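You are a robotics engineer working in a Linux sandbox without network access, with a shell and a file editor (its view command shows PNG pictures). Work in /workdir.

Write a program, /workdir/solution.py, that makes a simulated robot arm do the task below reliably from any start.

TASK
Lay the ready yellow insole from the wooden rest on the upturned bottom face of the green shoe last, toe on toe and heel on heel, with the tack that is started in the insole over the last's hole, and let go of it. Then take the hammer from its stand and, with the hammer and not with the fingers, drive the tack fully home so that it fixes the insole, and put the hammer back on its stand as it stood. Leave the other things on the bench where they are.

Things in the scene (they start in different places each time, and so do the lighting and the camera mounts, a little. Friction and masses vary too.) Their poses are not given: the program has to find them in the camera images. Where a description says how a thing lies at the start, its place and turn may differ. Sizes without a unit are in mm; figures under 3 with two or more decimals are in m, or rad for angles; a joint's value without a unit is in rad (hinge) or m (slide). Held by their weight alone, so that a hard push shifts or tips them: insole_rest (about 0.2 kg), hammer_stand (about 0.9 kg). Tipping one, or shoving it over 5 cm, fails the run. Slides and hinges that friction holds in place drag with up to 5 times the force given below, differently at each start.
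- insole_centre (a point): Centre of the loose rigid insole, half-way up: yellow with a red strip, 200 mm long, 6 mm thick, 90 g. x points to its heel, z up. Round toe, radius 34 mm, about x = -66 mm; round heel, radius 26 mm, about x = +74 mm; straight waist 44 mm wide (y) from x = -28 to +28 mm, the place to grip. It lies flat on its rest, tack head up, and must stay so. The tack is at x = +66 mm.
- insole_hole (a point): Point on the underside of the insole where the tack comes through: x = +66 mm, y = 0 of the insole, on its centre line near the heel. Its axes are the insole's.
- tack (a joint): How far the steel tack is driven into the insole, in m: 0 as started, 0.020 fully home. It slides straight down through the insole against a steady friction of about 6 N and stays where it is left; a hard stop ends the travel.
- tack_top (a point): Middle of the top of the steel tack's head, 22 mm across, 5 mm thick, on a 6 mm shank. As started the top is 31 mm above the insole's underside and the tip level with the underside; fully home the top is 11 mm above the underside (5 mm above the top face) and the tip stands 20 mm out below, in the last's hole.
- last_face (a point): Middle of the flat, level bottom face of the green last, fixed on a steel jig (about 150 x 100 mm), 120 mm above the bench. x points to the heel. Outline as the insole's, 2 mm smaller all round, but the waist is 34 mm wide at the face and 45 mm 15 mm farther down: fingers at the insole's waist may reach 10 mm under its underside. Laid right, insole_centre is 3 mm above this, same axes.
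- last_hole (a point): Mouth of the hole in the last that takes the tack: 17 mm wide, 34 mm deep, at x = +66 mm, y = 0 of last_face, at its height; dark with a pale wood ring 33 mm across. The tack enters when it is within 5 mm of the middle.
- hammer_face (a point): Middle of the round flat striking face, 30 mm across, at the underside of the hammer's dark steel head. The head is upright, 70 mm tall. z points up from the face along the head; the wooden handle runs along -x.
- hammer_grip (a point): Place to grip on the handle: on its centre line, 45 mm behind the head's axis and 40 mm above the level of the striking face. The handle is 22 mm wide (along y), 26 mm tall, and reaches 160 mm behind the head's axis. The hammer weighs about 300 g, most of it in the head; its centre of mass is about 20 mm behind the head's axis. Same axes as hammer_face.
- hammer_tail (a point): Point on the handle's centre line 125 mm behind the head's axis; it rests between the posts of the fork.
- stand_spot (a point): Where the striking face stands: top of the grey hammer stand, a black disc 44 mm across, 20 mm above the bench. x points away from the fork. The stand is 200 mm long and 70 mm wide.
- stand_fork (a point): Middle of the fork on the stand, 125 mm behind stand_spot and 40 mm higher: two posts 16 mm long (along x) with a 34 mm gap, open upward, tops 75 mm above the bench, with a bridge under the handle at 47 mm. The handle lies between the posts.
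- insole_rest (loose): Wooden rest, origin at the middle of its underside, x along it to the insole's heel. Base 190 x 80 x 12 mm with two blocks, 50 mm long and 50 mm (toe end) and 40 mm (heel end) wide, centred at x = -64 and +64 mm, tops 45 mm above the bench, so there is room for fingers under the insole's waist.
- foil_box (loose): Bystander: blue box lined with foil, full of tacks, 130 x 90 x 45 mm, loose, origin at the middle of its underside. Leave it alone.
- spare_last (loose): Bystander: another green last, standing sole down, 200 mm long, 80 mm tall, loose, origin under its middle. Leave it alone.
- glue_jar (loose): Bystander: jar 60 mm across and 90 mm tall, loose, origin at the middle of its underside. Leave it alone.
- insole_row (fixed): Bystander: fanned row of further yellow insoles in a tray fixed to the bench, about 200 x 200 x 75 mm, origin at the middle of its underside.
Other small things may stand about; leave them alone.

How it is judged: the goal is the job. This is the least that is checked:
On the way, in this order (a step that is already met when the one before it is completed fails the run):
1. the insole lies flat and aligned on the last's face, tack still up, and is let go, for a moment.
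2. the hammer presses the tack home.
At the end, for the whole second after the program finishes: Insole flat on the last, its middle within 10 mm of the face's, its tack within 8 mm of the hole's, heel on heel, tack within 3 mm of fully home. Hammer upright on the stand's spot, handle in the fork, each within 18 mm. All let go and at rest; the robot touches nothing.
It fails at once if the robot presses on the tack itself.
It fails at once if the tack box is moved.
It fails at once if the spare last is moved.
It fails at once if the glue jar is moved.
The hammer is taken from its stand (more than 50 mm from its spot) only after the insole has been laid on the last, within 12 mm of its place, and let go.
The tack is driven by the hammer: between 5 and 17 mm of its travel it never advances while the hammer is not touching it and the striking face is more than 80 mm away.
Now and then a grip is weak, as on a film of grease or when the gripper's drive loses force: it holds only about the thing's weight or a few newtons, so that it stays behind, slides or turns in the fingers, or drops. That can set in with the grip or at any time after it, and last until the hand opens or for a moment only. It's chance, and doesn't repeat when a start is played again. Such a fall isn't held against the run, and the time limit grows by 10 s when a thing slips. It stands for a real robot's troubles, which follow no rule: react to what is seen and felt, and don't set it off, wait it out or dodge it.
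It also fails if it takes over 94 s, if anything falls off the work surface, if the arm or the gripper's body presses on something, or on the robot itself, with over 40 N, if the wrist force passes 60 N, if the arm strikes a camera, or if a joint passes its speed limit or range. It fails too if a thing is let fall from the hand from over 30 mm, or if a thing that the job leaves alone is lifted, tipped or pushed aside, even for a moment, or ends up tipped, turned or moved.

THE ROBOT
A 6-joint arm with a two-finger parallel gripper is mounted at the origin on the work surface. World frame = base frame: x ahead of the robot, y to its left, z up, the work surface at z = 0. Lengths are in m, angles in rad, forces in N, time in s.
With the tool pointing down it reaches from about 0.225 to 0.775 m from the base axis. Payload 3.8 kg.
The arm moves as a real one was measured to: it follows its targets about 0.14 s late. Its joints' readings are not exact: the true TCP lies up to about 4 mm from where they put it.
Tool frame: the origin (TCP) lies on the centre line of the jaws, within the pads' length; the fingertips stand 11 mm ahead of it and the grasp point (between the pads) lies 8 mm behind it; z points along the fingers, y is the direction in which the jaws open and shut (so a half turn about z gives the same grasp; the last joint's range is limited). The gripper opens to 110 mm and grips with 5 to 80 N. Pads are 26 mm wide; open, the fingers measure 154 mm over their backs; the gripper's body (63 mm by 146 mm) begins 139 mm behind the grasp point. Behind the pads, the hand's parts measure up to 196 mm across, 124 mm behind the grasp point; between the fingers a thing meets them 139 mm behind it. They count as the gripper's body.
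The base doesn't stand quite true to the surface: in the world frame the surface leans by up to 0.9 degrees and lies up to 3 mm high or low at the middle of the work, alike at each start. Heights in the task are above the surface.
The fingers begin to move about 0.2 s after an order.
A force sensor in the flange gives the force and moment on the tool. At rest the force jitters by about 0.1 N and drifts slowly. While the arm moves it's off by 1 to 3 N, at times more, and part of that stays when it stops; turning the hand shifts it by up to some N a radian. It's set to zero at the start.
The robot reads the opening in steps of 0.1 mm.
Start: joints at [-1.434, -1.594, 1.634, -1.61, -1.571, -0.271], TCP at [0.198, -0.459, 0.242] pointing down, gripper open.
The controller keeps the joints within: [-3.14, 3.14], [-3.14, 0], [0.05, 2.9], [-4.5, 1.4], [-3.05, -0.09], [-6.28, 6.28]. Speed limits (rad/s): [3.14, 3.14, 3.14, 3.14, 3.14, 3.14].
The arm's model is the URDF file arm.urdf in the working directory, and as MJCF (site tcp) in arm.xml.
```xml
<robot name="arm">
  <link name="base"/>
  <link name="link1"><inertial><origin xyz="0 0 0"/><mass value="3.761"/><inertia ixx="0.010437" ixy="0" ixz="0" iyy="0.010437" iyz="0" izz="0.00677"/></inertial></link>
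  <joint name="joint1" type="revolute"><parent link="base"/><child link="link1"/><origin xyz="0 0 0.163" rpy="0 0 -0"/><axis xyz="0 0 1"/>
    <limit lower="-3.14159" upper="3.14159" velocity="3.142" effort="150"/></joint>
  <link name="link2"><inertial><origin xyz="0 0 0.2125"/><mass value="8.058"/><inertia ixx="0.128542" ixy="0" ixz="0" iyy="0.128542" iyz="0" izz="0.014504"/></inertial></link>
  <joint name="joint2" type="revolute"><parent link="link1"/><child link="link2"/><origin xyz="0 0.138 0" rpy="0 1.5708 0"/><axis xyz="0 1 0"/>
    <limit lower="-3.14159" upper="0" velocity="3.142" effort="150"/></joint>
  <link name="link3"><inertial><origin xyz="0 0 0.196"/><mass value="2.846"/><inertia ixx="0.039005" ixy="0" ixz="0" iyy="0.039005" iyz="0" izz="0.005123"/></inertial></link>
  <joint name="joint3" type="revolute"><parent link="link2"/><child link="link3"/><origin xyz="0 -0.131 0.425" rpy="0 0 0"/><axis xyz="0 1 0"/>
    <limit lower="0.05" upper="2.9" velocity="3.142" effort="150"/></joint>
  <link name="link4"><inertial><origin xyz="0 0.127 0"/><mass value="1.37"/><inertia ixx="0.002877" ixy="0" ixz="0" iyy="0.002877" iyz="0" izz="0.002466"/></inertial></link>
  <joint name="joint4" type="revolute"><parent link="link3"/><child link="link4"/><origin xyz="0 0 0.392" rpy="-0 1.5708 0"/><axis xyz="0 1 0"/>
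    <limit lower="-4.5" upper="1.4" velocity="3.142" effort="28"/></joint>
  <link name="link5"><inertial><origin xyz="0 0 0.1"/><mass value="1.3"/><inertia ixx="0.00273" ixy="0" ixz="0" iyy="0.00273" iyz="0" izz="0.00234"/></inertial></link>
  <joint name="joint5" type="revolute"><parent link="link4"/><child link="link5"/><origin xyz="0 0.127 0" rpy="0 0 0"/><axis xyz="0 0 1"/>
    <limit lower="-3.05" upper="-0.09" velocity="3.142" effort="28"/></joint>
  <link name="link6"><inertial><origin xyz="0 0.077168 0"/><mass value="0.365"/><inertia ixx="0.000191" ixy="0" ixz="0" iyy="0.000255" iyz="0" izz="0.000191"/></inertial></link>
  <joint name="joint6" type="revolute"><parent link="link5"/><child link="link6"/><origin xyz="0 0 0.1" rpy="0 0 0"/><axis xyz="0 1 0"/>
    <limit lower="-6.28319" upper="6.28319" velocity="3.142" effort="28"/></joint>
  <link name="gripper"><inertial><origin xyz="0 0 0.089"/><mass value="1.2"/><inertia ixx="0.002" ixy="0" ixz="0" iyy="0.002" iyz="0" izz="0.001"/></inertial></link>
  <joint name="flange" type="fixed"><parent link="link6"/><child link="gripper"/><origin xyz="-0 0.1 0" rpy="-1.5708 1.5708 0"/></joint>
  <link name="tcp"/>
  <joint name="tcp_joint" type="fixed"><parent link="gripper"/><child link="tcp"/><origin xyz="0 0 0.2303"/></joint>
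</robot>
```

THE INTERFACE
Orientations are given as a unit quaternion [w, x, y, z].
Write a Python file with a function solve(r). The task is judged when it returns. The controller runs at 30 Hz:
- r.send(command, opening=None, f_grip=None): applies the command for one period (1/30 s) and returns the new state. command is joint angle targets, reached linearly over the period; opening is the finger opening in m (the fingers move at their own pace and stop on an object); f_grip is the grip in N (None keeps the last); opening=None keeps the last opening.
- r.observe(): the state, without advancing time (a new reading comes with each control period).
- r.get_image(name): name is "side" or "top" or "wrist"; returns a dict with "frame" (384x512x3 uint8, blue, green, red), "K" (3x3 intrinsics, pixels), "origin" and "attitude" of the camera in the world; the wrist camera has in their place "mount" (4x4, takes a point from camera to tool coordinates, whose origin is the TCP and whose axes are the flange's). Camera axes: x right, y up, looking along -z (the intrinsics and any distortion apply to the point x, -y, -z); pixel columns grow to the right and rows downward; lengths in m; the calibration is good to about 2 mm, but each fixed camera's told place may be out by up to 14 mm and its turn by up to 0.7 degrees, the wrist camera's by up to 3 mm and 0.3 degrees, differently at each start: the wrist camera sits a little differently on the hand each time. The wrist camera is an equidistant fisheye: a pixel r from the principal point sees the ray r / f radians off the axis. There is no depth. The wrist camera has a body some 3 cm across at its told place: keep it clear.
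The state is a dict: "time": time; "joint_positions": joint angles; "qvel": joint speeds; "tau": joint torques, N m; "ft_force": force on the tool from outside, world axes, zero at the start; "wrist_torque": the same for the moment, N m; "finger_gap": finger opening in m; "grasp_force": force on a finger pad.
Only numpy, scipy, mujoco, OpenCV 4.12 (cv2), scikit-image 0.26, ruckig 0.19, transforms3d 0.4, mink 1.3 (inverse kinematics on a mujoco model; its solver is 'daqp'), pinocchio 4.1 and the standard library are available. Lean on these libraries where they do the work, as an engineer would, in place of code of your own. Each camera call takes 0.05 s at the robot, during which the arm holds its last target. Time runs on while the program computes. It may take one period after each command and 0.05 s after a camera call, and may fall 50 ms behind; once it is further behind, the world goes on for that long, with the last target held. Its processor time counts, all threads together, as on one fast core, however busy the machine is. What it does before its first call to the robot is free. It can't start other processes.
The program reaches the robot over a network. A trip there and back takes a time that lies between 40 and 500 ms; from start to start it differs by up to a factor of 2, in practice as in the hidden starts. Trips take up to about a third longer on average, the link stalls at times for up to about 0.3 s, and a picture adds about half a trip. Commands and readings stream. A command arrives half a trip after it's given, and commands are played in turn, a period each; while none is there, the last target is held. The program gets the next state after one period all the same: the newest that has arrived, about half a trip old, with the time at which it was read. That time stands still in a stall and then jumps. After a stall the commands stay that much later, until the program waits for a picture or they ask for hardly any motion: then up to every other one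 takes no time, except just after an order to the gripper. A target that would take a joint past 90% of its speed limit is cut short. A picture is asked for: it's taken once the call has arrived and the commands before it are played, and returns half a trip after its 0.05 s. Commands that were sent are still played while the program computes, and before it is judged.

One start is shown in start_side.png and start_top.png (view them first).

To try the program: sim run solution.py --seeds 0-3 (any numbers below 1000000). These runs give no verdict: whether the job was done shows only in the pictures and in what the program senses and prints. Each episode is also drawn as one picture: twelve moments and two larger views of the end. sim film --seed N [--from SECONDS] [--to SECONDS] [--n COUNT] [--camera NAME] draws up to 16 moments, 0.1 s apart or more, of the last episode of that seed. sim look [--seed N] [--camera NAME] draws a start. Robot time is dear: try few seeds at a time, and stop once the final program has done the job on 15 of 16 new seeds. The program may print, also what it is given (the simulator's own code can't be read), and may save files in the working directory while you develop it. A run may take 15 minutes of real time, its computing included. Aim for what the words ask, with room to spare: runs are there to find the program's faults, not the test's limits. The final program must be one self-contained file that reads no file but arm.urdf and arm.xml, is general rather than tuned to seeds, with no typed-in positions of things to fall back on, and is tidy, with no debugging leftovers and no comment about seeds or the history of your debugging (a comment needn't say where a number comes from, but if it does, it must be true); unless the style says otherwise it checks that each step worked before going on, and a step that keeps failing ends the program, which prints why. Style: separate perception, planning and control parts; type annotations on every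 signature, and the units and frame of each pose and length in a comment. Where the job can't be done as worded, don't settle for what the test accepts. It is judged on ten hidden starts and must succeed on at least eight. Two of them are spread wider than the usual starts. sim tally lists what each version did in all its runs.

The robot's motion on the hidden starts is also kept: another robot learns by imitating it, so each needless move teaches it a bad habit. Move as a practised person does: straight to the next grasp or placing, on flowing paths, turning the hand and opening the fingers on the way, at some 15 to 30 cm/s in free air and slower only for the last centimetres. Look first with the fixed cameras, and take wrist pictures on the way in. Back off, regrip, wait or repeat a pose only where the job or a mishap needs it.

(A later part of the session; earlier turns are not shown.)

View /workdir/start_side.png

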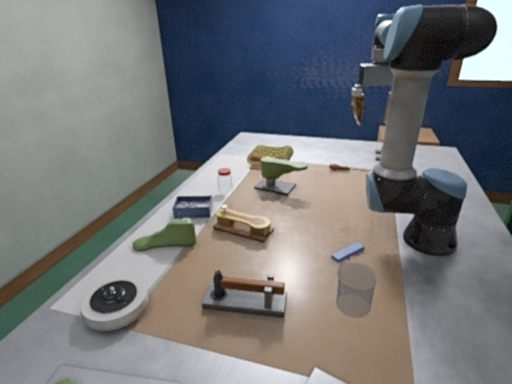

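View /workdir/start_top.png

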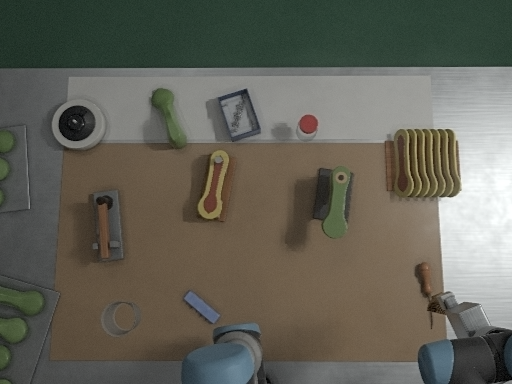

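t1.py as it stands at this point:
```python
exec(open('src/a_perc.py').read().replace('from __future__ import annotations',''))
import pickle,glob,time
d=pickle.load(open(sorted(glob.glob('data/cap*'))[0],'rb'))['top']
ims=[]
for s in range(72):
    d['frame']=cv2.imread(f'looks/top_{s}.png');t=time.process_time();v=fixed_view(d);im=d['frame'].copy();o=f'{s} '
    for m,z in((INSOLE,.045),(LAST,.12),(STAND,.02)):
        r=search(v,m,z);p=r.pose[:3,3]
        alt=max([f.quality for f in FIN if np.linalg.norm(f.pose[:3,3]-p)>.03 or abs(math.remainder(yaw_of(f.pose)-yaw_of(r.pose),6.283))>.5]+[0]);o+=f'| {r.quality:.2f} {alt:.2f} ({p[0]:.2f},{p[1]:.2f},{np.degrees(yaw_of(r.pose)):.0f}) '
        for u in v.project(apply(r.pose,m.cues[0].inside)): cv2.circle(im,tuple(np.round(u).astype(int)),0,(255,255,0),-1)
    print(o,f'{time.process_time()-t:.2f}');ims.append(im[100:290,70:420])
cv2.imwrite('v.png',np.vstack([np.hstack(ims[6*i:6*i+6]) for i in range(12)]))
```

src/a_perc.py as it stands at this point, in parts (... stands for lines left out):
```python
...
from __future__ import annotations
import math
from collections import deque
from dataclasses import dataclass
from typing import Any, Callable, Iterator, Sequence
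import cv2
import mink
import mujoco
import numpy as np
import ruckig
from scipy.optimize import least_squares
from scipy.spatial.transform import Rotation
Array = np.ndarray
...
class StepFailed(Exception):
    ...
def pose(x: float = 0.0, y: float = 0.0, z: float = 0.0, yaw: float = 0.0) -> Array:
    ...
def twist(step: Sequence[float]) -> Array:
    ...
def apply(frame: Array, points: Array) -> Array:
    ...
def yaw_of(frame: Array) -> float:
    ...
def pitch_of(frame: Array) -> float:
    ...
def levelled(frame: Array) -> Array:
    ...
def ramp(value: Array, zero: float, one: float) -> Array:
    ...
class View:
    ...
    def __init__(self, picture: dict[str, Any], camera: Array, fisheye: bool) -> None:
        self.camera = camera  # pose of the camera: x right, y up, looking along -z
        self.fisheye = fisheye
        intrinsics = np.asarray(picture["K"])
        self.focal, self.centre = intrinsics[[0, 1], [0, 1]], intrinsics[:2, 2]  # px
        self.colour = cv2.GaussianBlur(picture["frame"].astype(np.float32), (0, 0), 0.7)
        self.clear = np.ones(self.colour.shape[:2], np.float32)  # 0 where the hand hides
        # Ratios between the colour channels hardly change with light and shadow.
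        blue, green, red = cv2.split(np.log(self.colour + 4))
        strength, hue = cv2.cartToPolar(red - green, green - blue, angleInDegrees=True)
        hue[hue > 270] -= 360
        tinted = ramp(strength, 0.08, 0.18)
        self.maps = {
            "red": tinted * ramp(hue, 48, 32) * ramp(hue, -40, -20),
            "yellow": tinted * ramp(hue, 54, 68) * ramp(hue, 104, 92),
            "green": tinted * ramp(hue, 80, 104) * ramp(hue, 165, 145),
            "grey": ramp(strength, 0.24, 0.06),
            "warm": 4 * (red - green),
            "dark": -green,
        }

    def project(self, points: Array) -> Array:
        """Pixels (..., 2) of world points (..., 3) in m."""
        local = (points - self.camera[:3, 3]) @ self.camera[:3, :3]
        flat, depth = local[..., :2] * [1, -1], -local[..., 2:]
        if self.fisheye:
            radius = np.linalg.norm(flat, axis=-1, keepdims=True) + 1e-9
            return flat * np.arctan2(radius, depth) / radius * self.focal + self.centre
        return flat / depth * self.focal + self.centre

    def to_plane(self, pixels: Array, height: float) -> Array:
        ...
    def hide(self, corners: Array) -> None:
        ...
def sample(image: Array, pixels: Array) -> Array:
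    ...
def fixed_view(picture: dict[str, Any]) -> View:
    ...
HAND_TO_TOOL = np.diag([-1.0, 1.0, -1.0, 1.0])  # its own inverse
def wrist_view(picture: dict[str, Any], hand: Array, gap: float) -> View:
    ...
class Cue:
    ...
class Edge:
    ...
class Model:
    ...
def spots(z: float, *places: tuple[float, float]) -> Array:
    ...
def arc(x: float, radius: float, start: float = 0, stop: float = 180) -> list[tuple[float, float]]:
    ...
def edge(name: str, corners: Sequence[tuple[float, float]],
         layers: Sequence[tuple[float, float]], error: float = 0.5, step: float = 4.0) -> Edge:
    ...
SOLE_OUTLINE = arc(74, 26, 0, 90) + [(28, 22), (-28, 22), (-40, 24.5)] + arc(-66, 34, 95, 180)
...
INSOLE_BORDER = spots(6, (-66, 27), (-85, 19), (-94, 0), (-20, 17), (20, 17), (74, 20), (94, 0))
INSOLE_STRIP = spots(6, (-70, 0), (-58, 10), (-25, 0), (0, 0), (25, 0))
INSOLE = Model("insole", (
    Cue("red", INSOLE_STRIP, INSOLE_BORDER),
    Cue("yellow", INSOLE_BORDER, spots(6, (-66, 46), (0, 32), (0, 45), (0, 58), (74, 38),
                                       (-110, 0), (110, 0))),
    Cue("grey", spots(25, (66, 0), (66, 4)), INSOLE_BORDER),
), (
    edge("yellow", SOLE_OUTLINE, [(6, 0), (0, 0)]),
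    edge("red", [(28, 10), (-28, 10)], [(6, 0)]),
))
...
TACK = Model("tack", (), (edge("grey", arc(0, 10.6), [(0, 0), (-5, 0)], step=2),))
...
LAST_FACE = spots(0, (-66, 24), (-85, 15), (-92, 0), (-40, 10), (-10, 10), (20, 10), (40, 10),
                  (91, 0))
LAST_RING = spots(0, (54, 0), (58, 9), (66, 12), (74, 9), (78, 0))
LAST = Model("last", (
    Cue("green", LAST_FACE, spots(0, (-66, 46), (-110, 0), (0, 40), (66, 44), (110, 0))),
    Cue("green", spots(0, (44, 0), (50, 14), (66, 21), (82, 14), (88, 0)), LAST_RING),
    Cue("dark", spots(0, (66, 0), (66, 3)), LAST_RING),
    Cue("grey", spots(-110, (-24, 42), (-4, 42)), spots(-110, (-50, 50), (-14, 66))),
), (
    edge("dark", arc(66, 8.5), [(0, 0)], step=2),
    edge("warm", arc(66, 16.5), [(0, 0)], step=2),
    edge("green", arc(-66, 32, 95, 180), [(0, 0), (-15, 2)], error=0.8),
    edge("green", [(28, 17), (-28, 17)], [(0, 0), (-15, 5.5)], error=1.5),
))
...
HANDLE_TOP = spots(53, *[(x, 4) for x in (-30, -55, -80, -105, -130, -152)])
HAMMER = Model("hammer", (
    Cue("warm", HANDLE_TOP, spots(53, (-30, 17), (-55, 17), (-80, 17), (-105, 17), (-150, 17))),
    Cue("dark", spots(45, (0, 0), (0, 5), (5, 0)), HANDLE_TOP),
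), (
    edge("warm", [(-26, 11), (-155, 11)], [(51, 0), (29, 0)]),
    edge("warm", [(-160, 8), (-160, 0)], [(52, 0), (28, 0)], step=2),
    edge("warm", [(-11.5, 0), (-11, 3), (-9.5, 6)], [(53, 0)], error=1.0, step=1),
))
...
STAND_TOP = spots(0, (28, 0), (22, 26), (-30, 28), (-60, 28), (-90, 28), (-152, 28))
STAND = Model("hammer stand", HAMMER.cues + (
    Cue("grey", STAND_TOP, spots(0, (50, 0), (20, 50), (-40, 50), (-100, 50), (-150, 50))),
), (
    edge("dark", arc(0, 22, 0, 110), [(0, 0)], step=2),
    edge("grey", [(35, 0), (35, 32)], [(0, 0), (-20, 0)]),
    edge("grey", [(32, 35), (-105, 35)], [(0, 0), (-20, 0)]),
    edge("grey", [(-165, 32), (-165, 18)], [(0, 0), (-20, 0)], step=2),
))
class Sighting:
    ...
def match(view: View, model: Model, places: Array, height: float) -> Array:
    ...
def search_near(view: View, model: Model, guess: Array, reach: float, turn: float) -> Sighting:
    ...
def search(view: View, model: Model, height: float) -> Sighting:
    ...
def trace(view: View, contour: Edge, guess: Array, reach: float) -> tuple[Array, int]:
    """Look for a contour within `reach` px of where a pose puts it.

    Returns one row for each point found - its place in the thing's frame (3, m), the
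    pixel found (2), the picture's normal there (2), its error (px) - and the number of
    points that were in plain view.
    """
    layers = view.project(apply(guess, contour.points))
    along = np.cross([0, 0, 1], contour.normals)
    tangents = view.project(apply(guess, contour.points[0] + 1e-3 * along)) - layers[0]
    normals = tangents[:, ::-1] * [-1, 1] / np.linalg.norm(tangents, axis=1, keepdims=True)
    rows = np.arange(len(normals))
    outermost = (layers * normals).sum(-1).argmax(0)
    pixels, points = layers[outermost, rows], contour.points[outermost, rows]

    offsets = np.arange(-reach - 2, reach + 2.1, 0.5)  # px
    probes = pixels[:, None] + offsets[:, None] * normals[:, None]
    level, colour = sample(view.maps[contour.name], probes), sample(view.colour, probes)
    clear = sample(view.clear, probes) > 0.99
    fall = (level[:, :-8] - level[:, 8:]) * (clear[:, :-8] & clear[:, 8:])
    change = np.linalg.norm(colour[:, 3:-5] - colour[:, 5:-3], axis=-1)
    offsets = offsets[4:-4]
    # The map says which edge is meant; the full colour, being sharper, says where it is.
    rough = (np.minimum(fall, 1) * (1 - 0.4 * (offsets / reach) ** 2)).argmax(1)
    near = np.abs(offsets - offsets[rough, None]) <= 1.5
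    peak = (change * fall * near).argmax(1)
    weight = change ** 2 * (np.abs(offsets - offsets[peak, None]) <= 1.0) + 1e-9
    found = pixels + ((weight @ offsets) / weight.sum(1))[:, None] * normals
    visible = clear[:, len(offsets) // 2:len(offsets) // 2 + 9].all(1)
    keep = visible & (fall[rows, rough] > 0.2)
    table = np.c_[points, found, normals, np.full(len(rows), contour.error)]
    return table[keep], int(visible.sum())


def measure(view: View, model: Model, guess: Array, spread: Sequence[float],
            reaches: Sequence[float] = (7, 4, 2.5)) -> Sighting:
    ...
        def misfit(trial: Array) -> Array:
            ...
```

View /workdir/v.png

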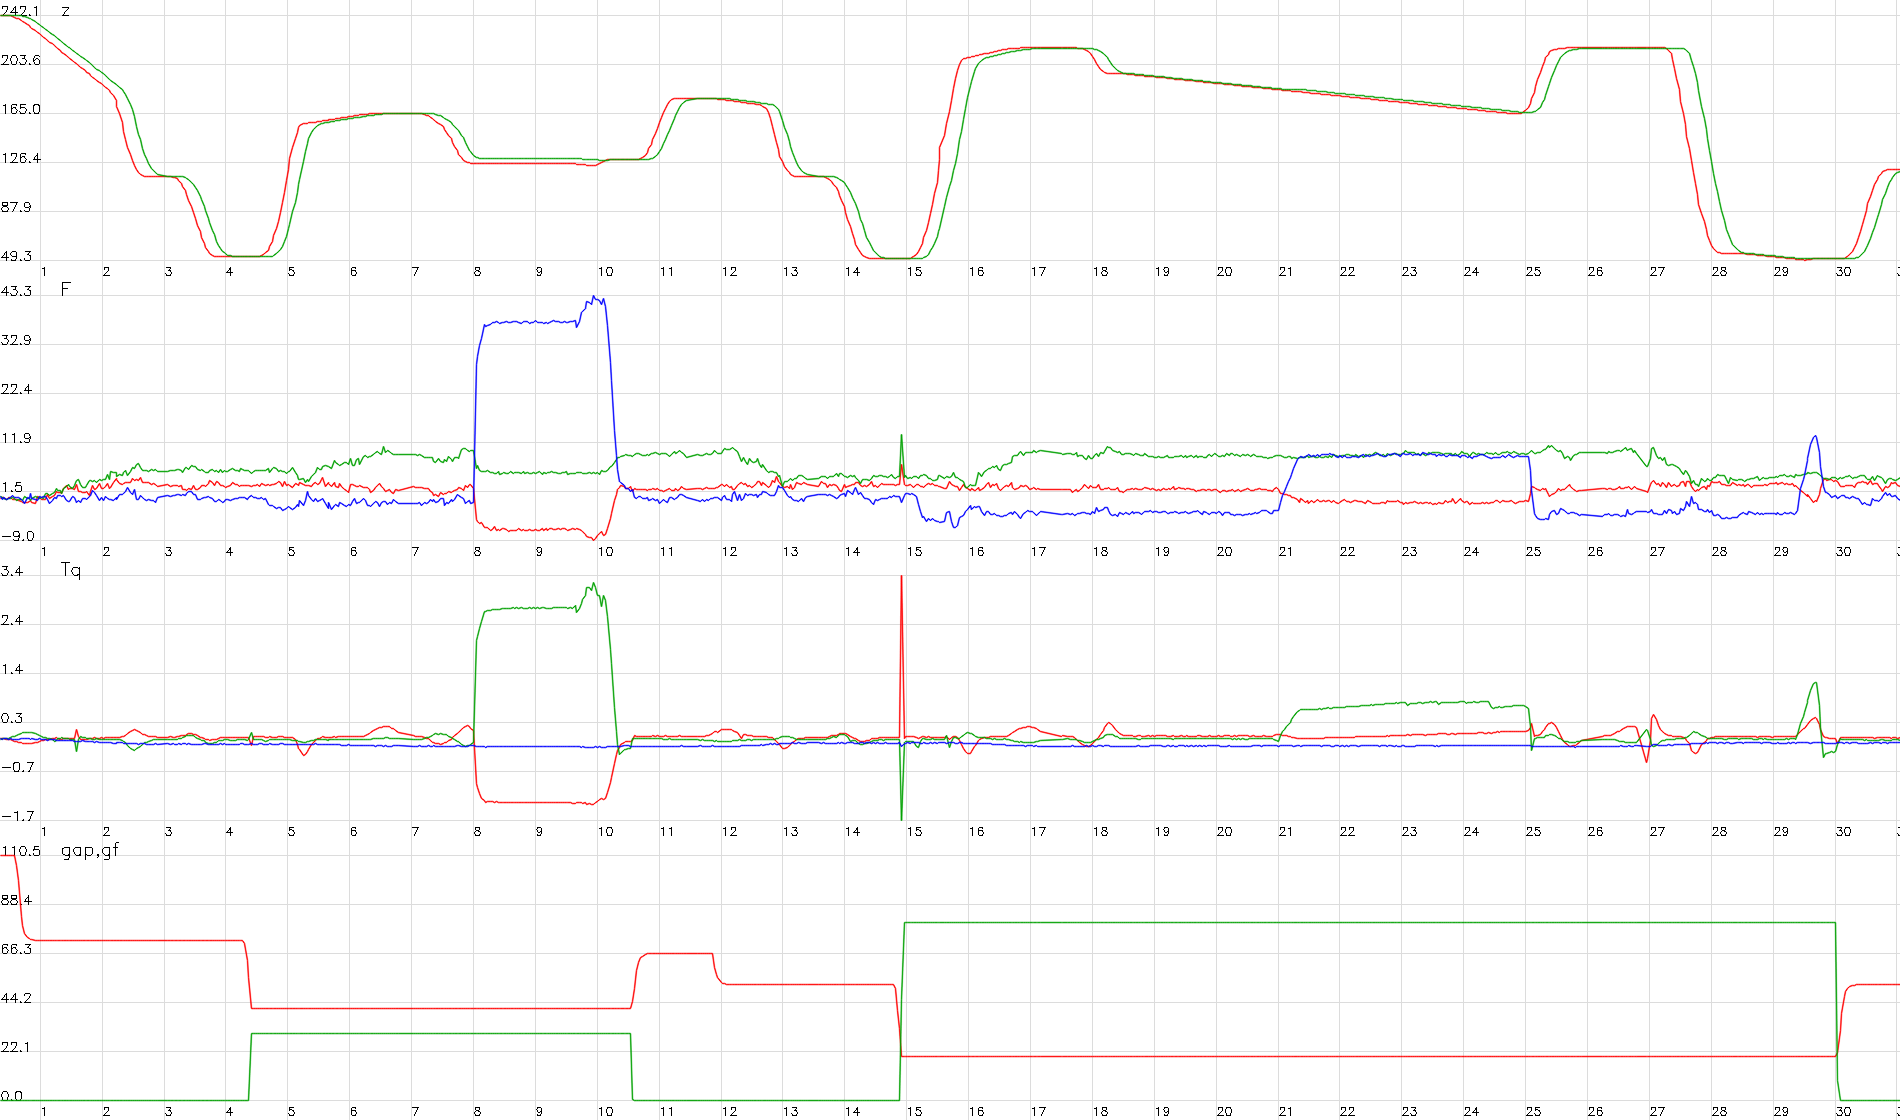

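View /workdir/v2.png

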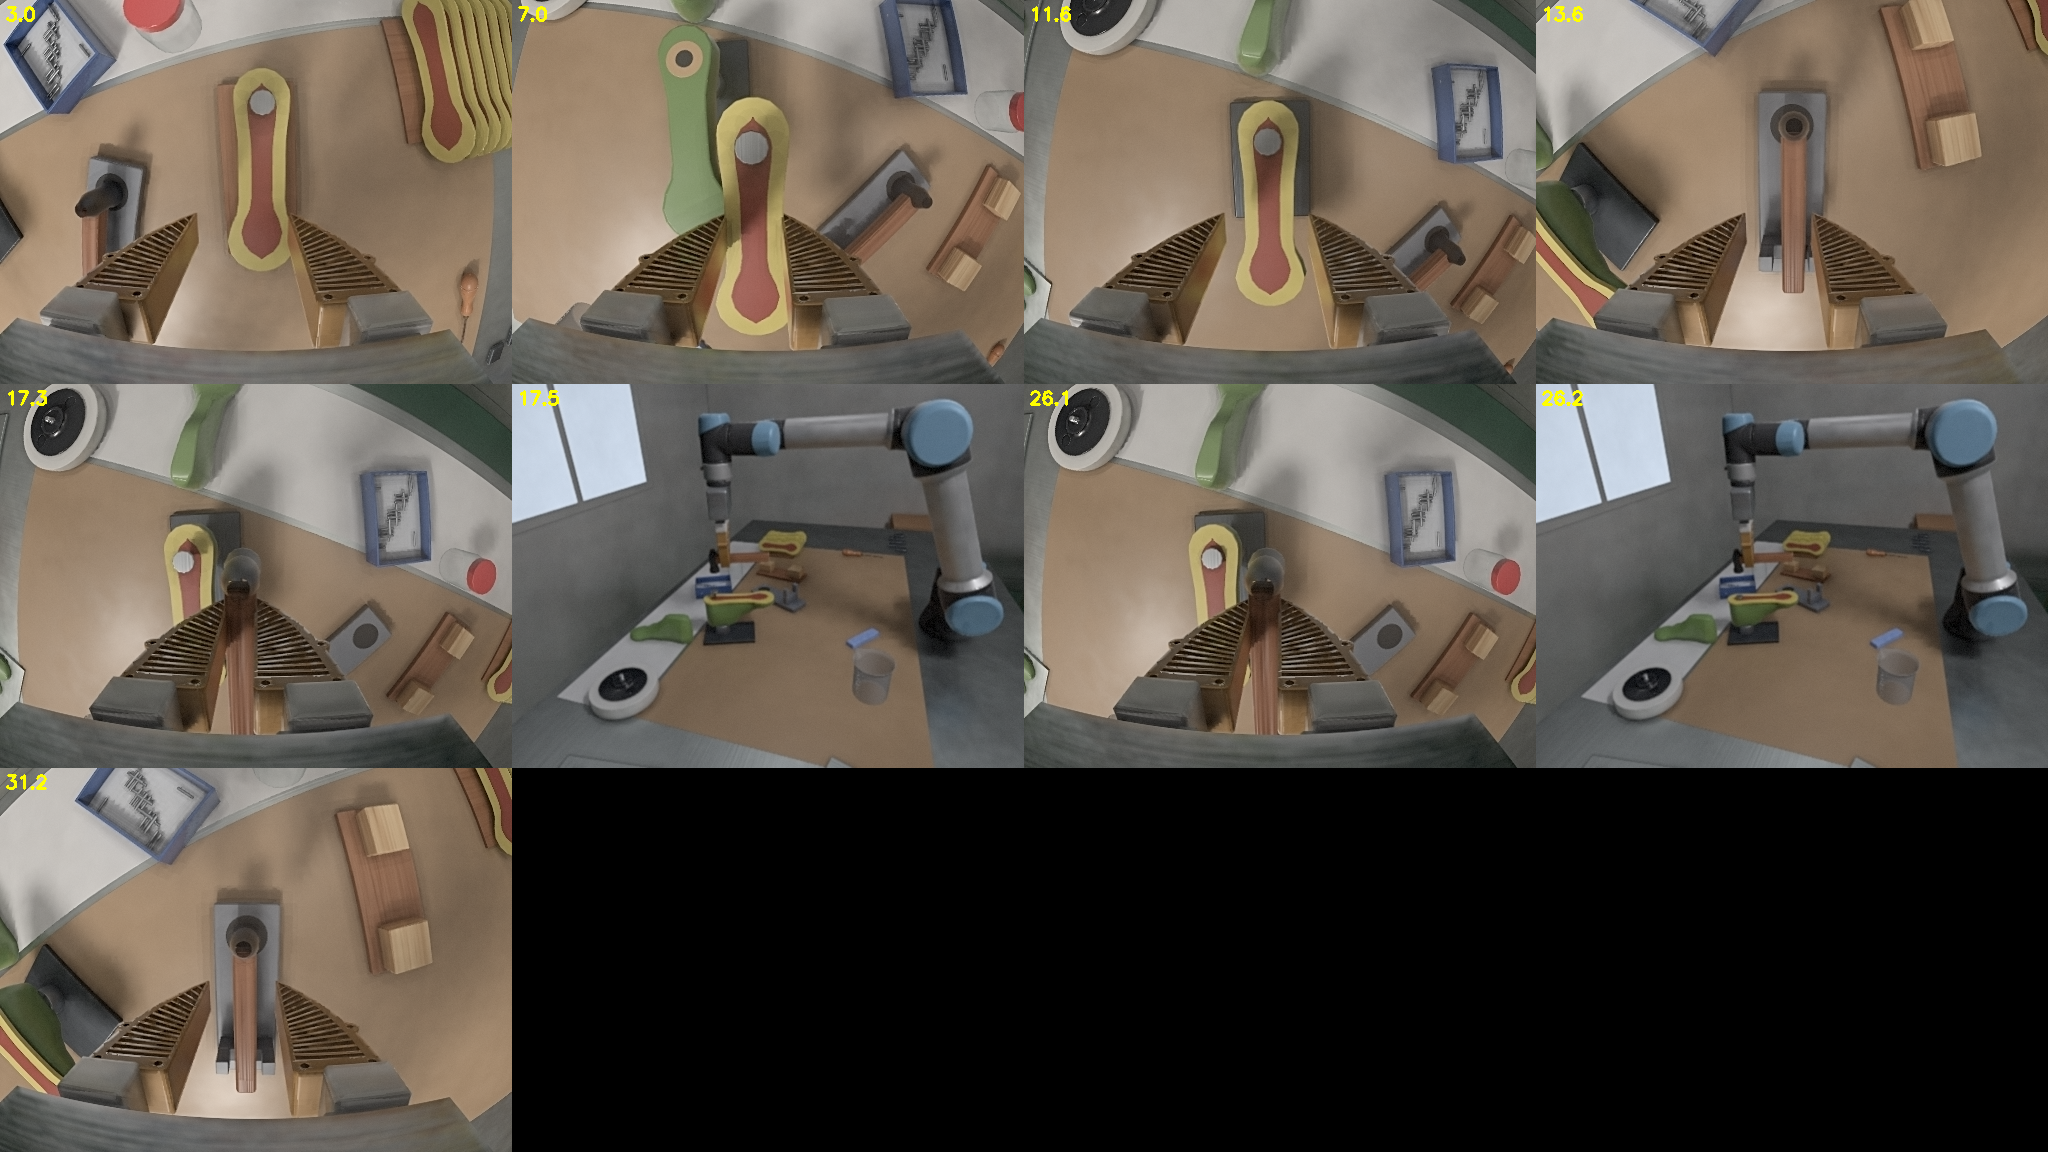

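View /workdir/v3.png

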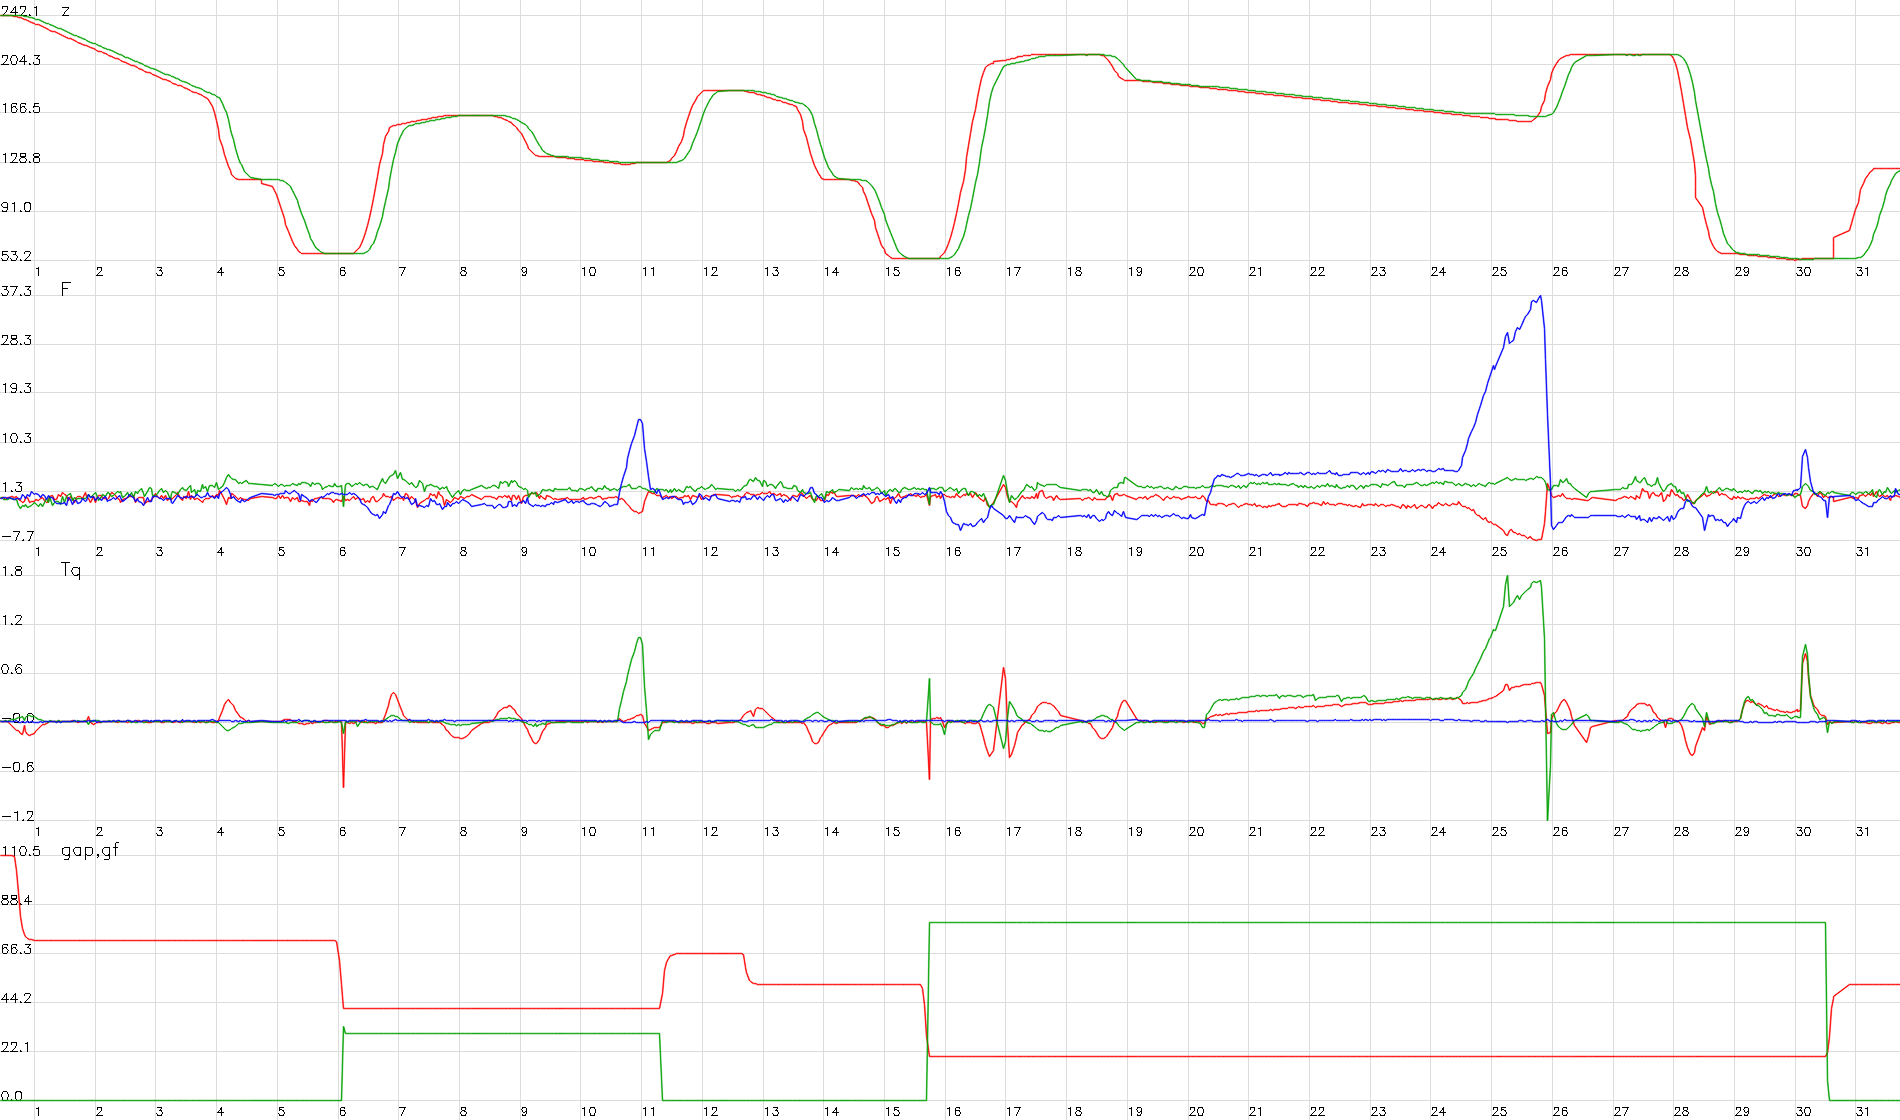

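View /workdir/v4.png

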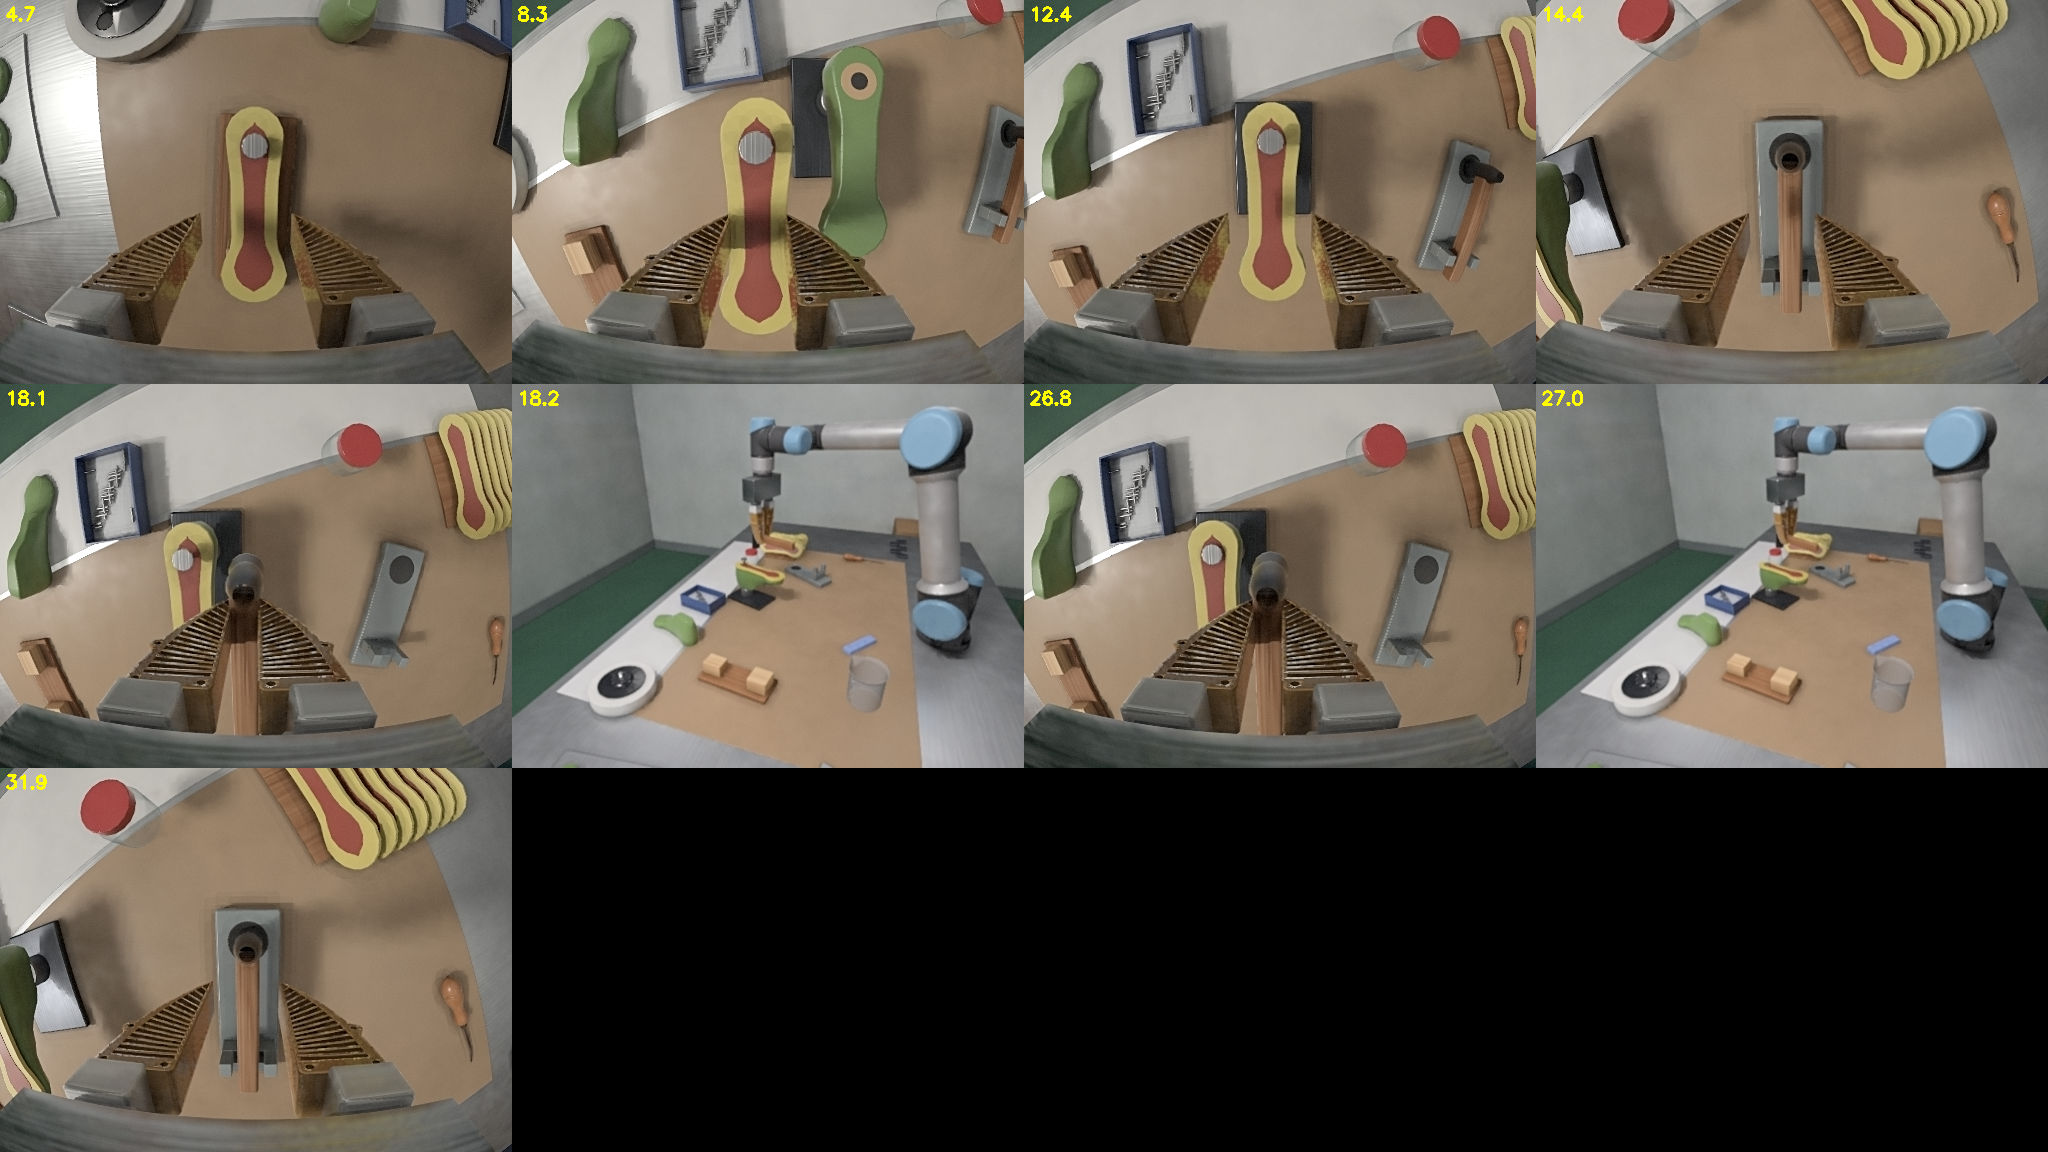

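```bash
cd /workdir; cat > t3.py <<'E'
exec(open('an.py').read())
log,imgs=load(88453);W=[wv(i) for i in imgs if i[0]=='wrist'];H=[fk(i[3]['joint_positions']) for i in imgs if i[0]=='wrist']
a=measure(W[1],INSOLE,H[1]@pose(0,0,-.0055),(.01,.005,.003,.01,.1,.02));print(fmt(Sighting(np.linalg.inv(H[1])@a.pose,a.quality)))
n=search_near(W[2],INSOLE,pose(.5836,.1996,.1249,.358),.03,.1);b=measure(W[2],INSOLE,n.pose,SP);print(fmt(n),fmt(b))
y=cv2.resize(cv2.cvtColor((W[1].maps['yellow']*255).astype(np.uint8),cv2.COLOR_GRAY2BGR),None,fx=4,fy=4)
cv2.imwrite('v.png',np.hstack([draw(W[1],[(INSOLE,a.pose)],4)[350:1400,700:1250],y[350:1400,700:1250],draw(W[2],[(INSOLE,b.pose)],4)[350:1400,700:1250]]))
E
python t3.py
```

View /workdir/v.png

```text
q0.78 [-0.1  2.   3.3] yaw 1.1 pitch -4.6
q0.90 [585.4 200.  124.9] yaw 19.1 pitch -0.0 q0.84 [587.  200.1 129.2] yaw 19.4 pitch 0.0
```

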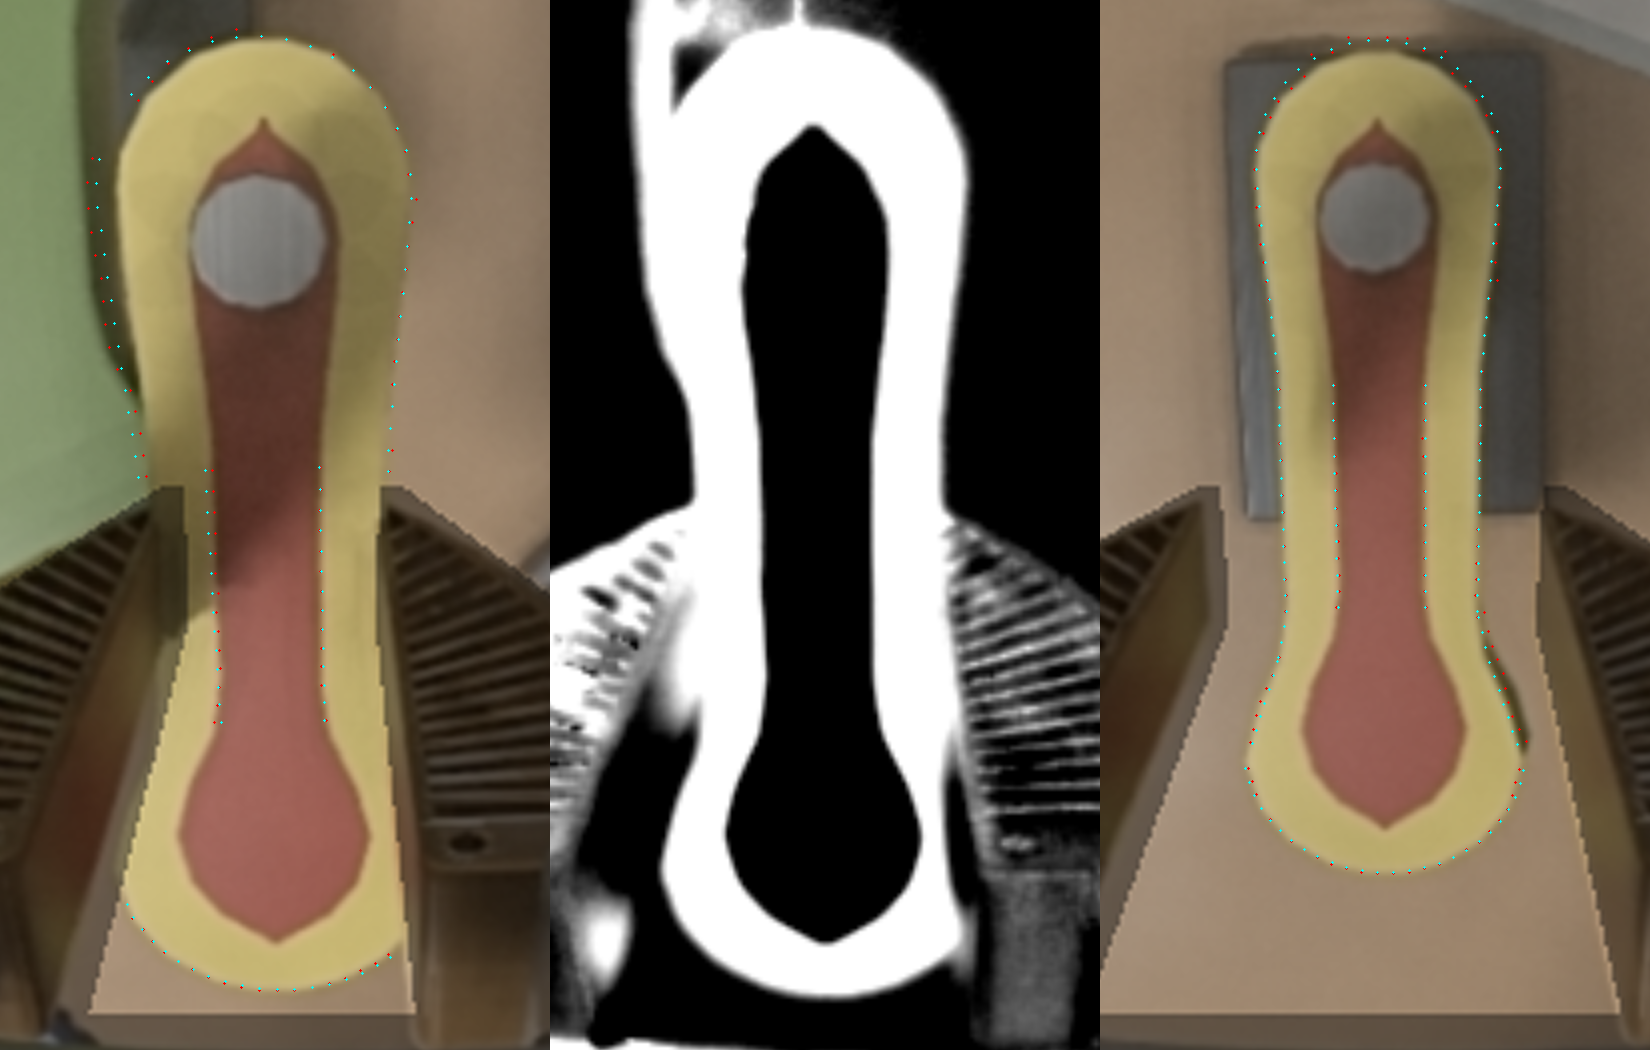

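```bash
cd /workdir; python - <<'E'
p='src/a_perc.py';s=open(p).read()
s=s.replace('''            "dark": -green,
        }
''','''            "dark": -green,
        }
        # Ratios smear into dark surroundings, so contours are told by differences.
        blue, green, red = cv2.split(self.colour / (0.4 * np.median(self.colour[::8, ::8]) + 1))
        self.contour_maps = {
            "yellow": np.minimum(red, green) - blue,
            "red": 1.5 * (red - green) - 0.5 * (green - blue),
            "warm": 2 * (red - green),
            "green": green - red,
            "grey": blue - red,
            "dark": -green,
        }
''')
s=s.replace("sample(view.maps[contour.name], probes), sample(view.colour, probes)","sample(view.contour_maps[contour.name], probes), sample(view.colour, probes)")
s=s.replace("(np.minimum(fall, 1) * (1 - 0.4","(fall * (1 - 0.4").replace("fall[rows, rough] > 0.2","fall[rows, rough] > 0.12")
open(p,'w').write(s)
E
cat > t4.py <<'E'
exec(open('an.py').read())
acc=[]
for tag,ks in((61887,[8,9,10]),(20799,[3,4,5])):
    log,imgs=load(tag);W=[wv(i) for i in imgs if i[0]=='wrist'][1::2];g=search(fixed_view(imgs[0][1]),INSOLE,.045).pose
    for k in ks:
        v=W[k];r=measure(v,INSOLE,search_near(v,INSOLE,g,.03,.1).pose,SP);print(fmt(r))
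        X,Y=np.meshgrid(np.arange(-110,110,.125),np.arange(40,-40,-.125))
        acc.append(cv2.remap(imgs[2:][2*k+1][1]['frame'],v.project(apply(r.pose,np.stack([X,Y,0*X+6],-1)/1e3)).astype(np.float32),None,cv2.INTER_CUBIC))
im=np.mean(acc,0);im=(im+im[::-1])/2
m=(im[...,2]-im[...,1])/im[...,2]
for x in list(range(-88,-24,4))+list(range(-20,90,6)):
    c=m[:320,int((x+110)*8)][::-1];i=np.argmax(c<.21);print((x,round(i/8,1)),end=' ')
r=np.nonzero(m[320]>.21)[0]/8-110;print(r[(r>-92)][0],r[r<92][-1])
im=im.astype(np.uint8)
for x,y in SOLE_OUTLINE: cv2.circle(im,(int((x+110)*8),int((40-y)*8)),2,(255,0,0),-1)
cv2.imwrite('v.png',im)
E
python t4.py
```

View /workdir/v.png

```text
q0.98 [508.2 321.1  52.5] yaw 7.4 pitch -0.1
q0.95 [508.2 320.8  52.6] yaw 7.5 pitch -0.1
q0.93 [508.3 320.8  52.3] yaw 7.5 pitch 0.1
q0.96 [ 565.6 -132.5   45.8] yaw 24.3 pitch -0.1
q0.95 [ 565.2 -132.5   46. ] yaw 24.3 pitch -0.2
q0.95 [ 565.4 -132.5   46.1] yaw 24.3 pitch 0.3
(-88, np.float64(0.0)) (-84, np.float64(3.2)) (-80, np.float64(9.1)) (-76, np.float64(13.2)) (-72, np.float64(16.0)) (-68, np.float64(17.9)) (-64, np.float64(18.9)) (-60, np.float64(19.6)) (-56, np.float64(19.8)) (-52, np.float64(18.9)) (-48, np.float64(17.9)) (-44, np.float64(16.6)) (-40, np.float64(14.8)) (-36, np.float64(13.0)) (-32, np.float64(11.5)) (-28, np.float64(11.0)) (-20, np.float64(9.9)) (-14, np.float64(9.9)) (-8, np.float64(9.9)) (-2, np.float64(9.9)) (4, np.float64(9.9)) (10, np.float64(9.9)) (16, np.float64(10.0)) (22, np.float64(10.0)) (28, np.float64(10.1)) (34, np.float64(10.6)) (40, np.float64(11.2)) (46, np.float64(11.9)) (52, np.float64(12.6)) (58, np.float64(0.0)) (64, np.float64(0.0)) (70, np.float64(0.0)) (76, np.float64(0.0)) (82, np.float64(2.9)) (88, np.float64(0.0)) -86.0 85.0
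```

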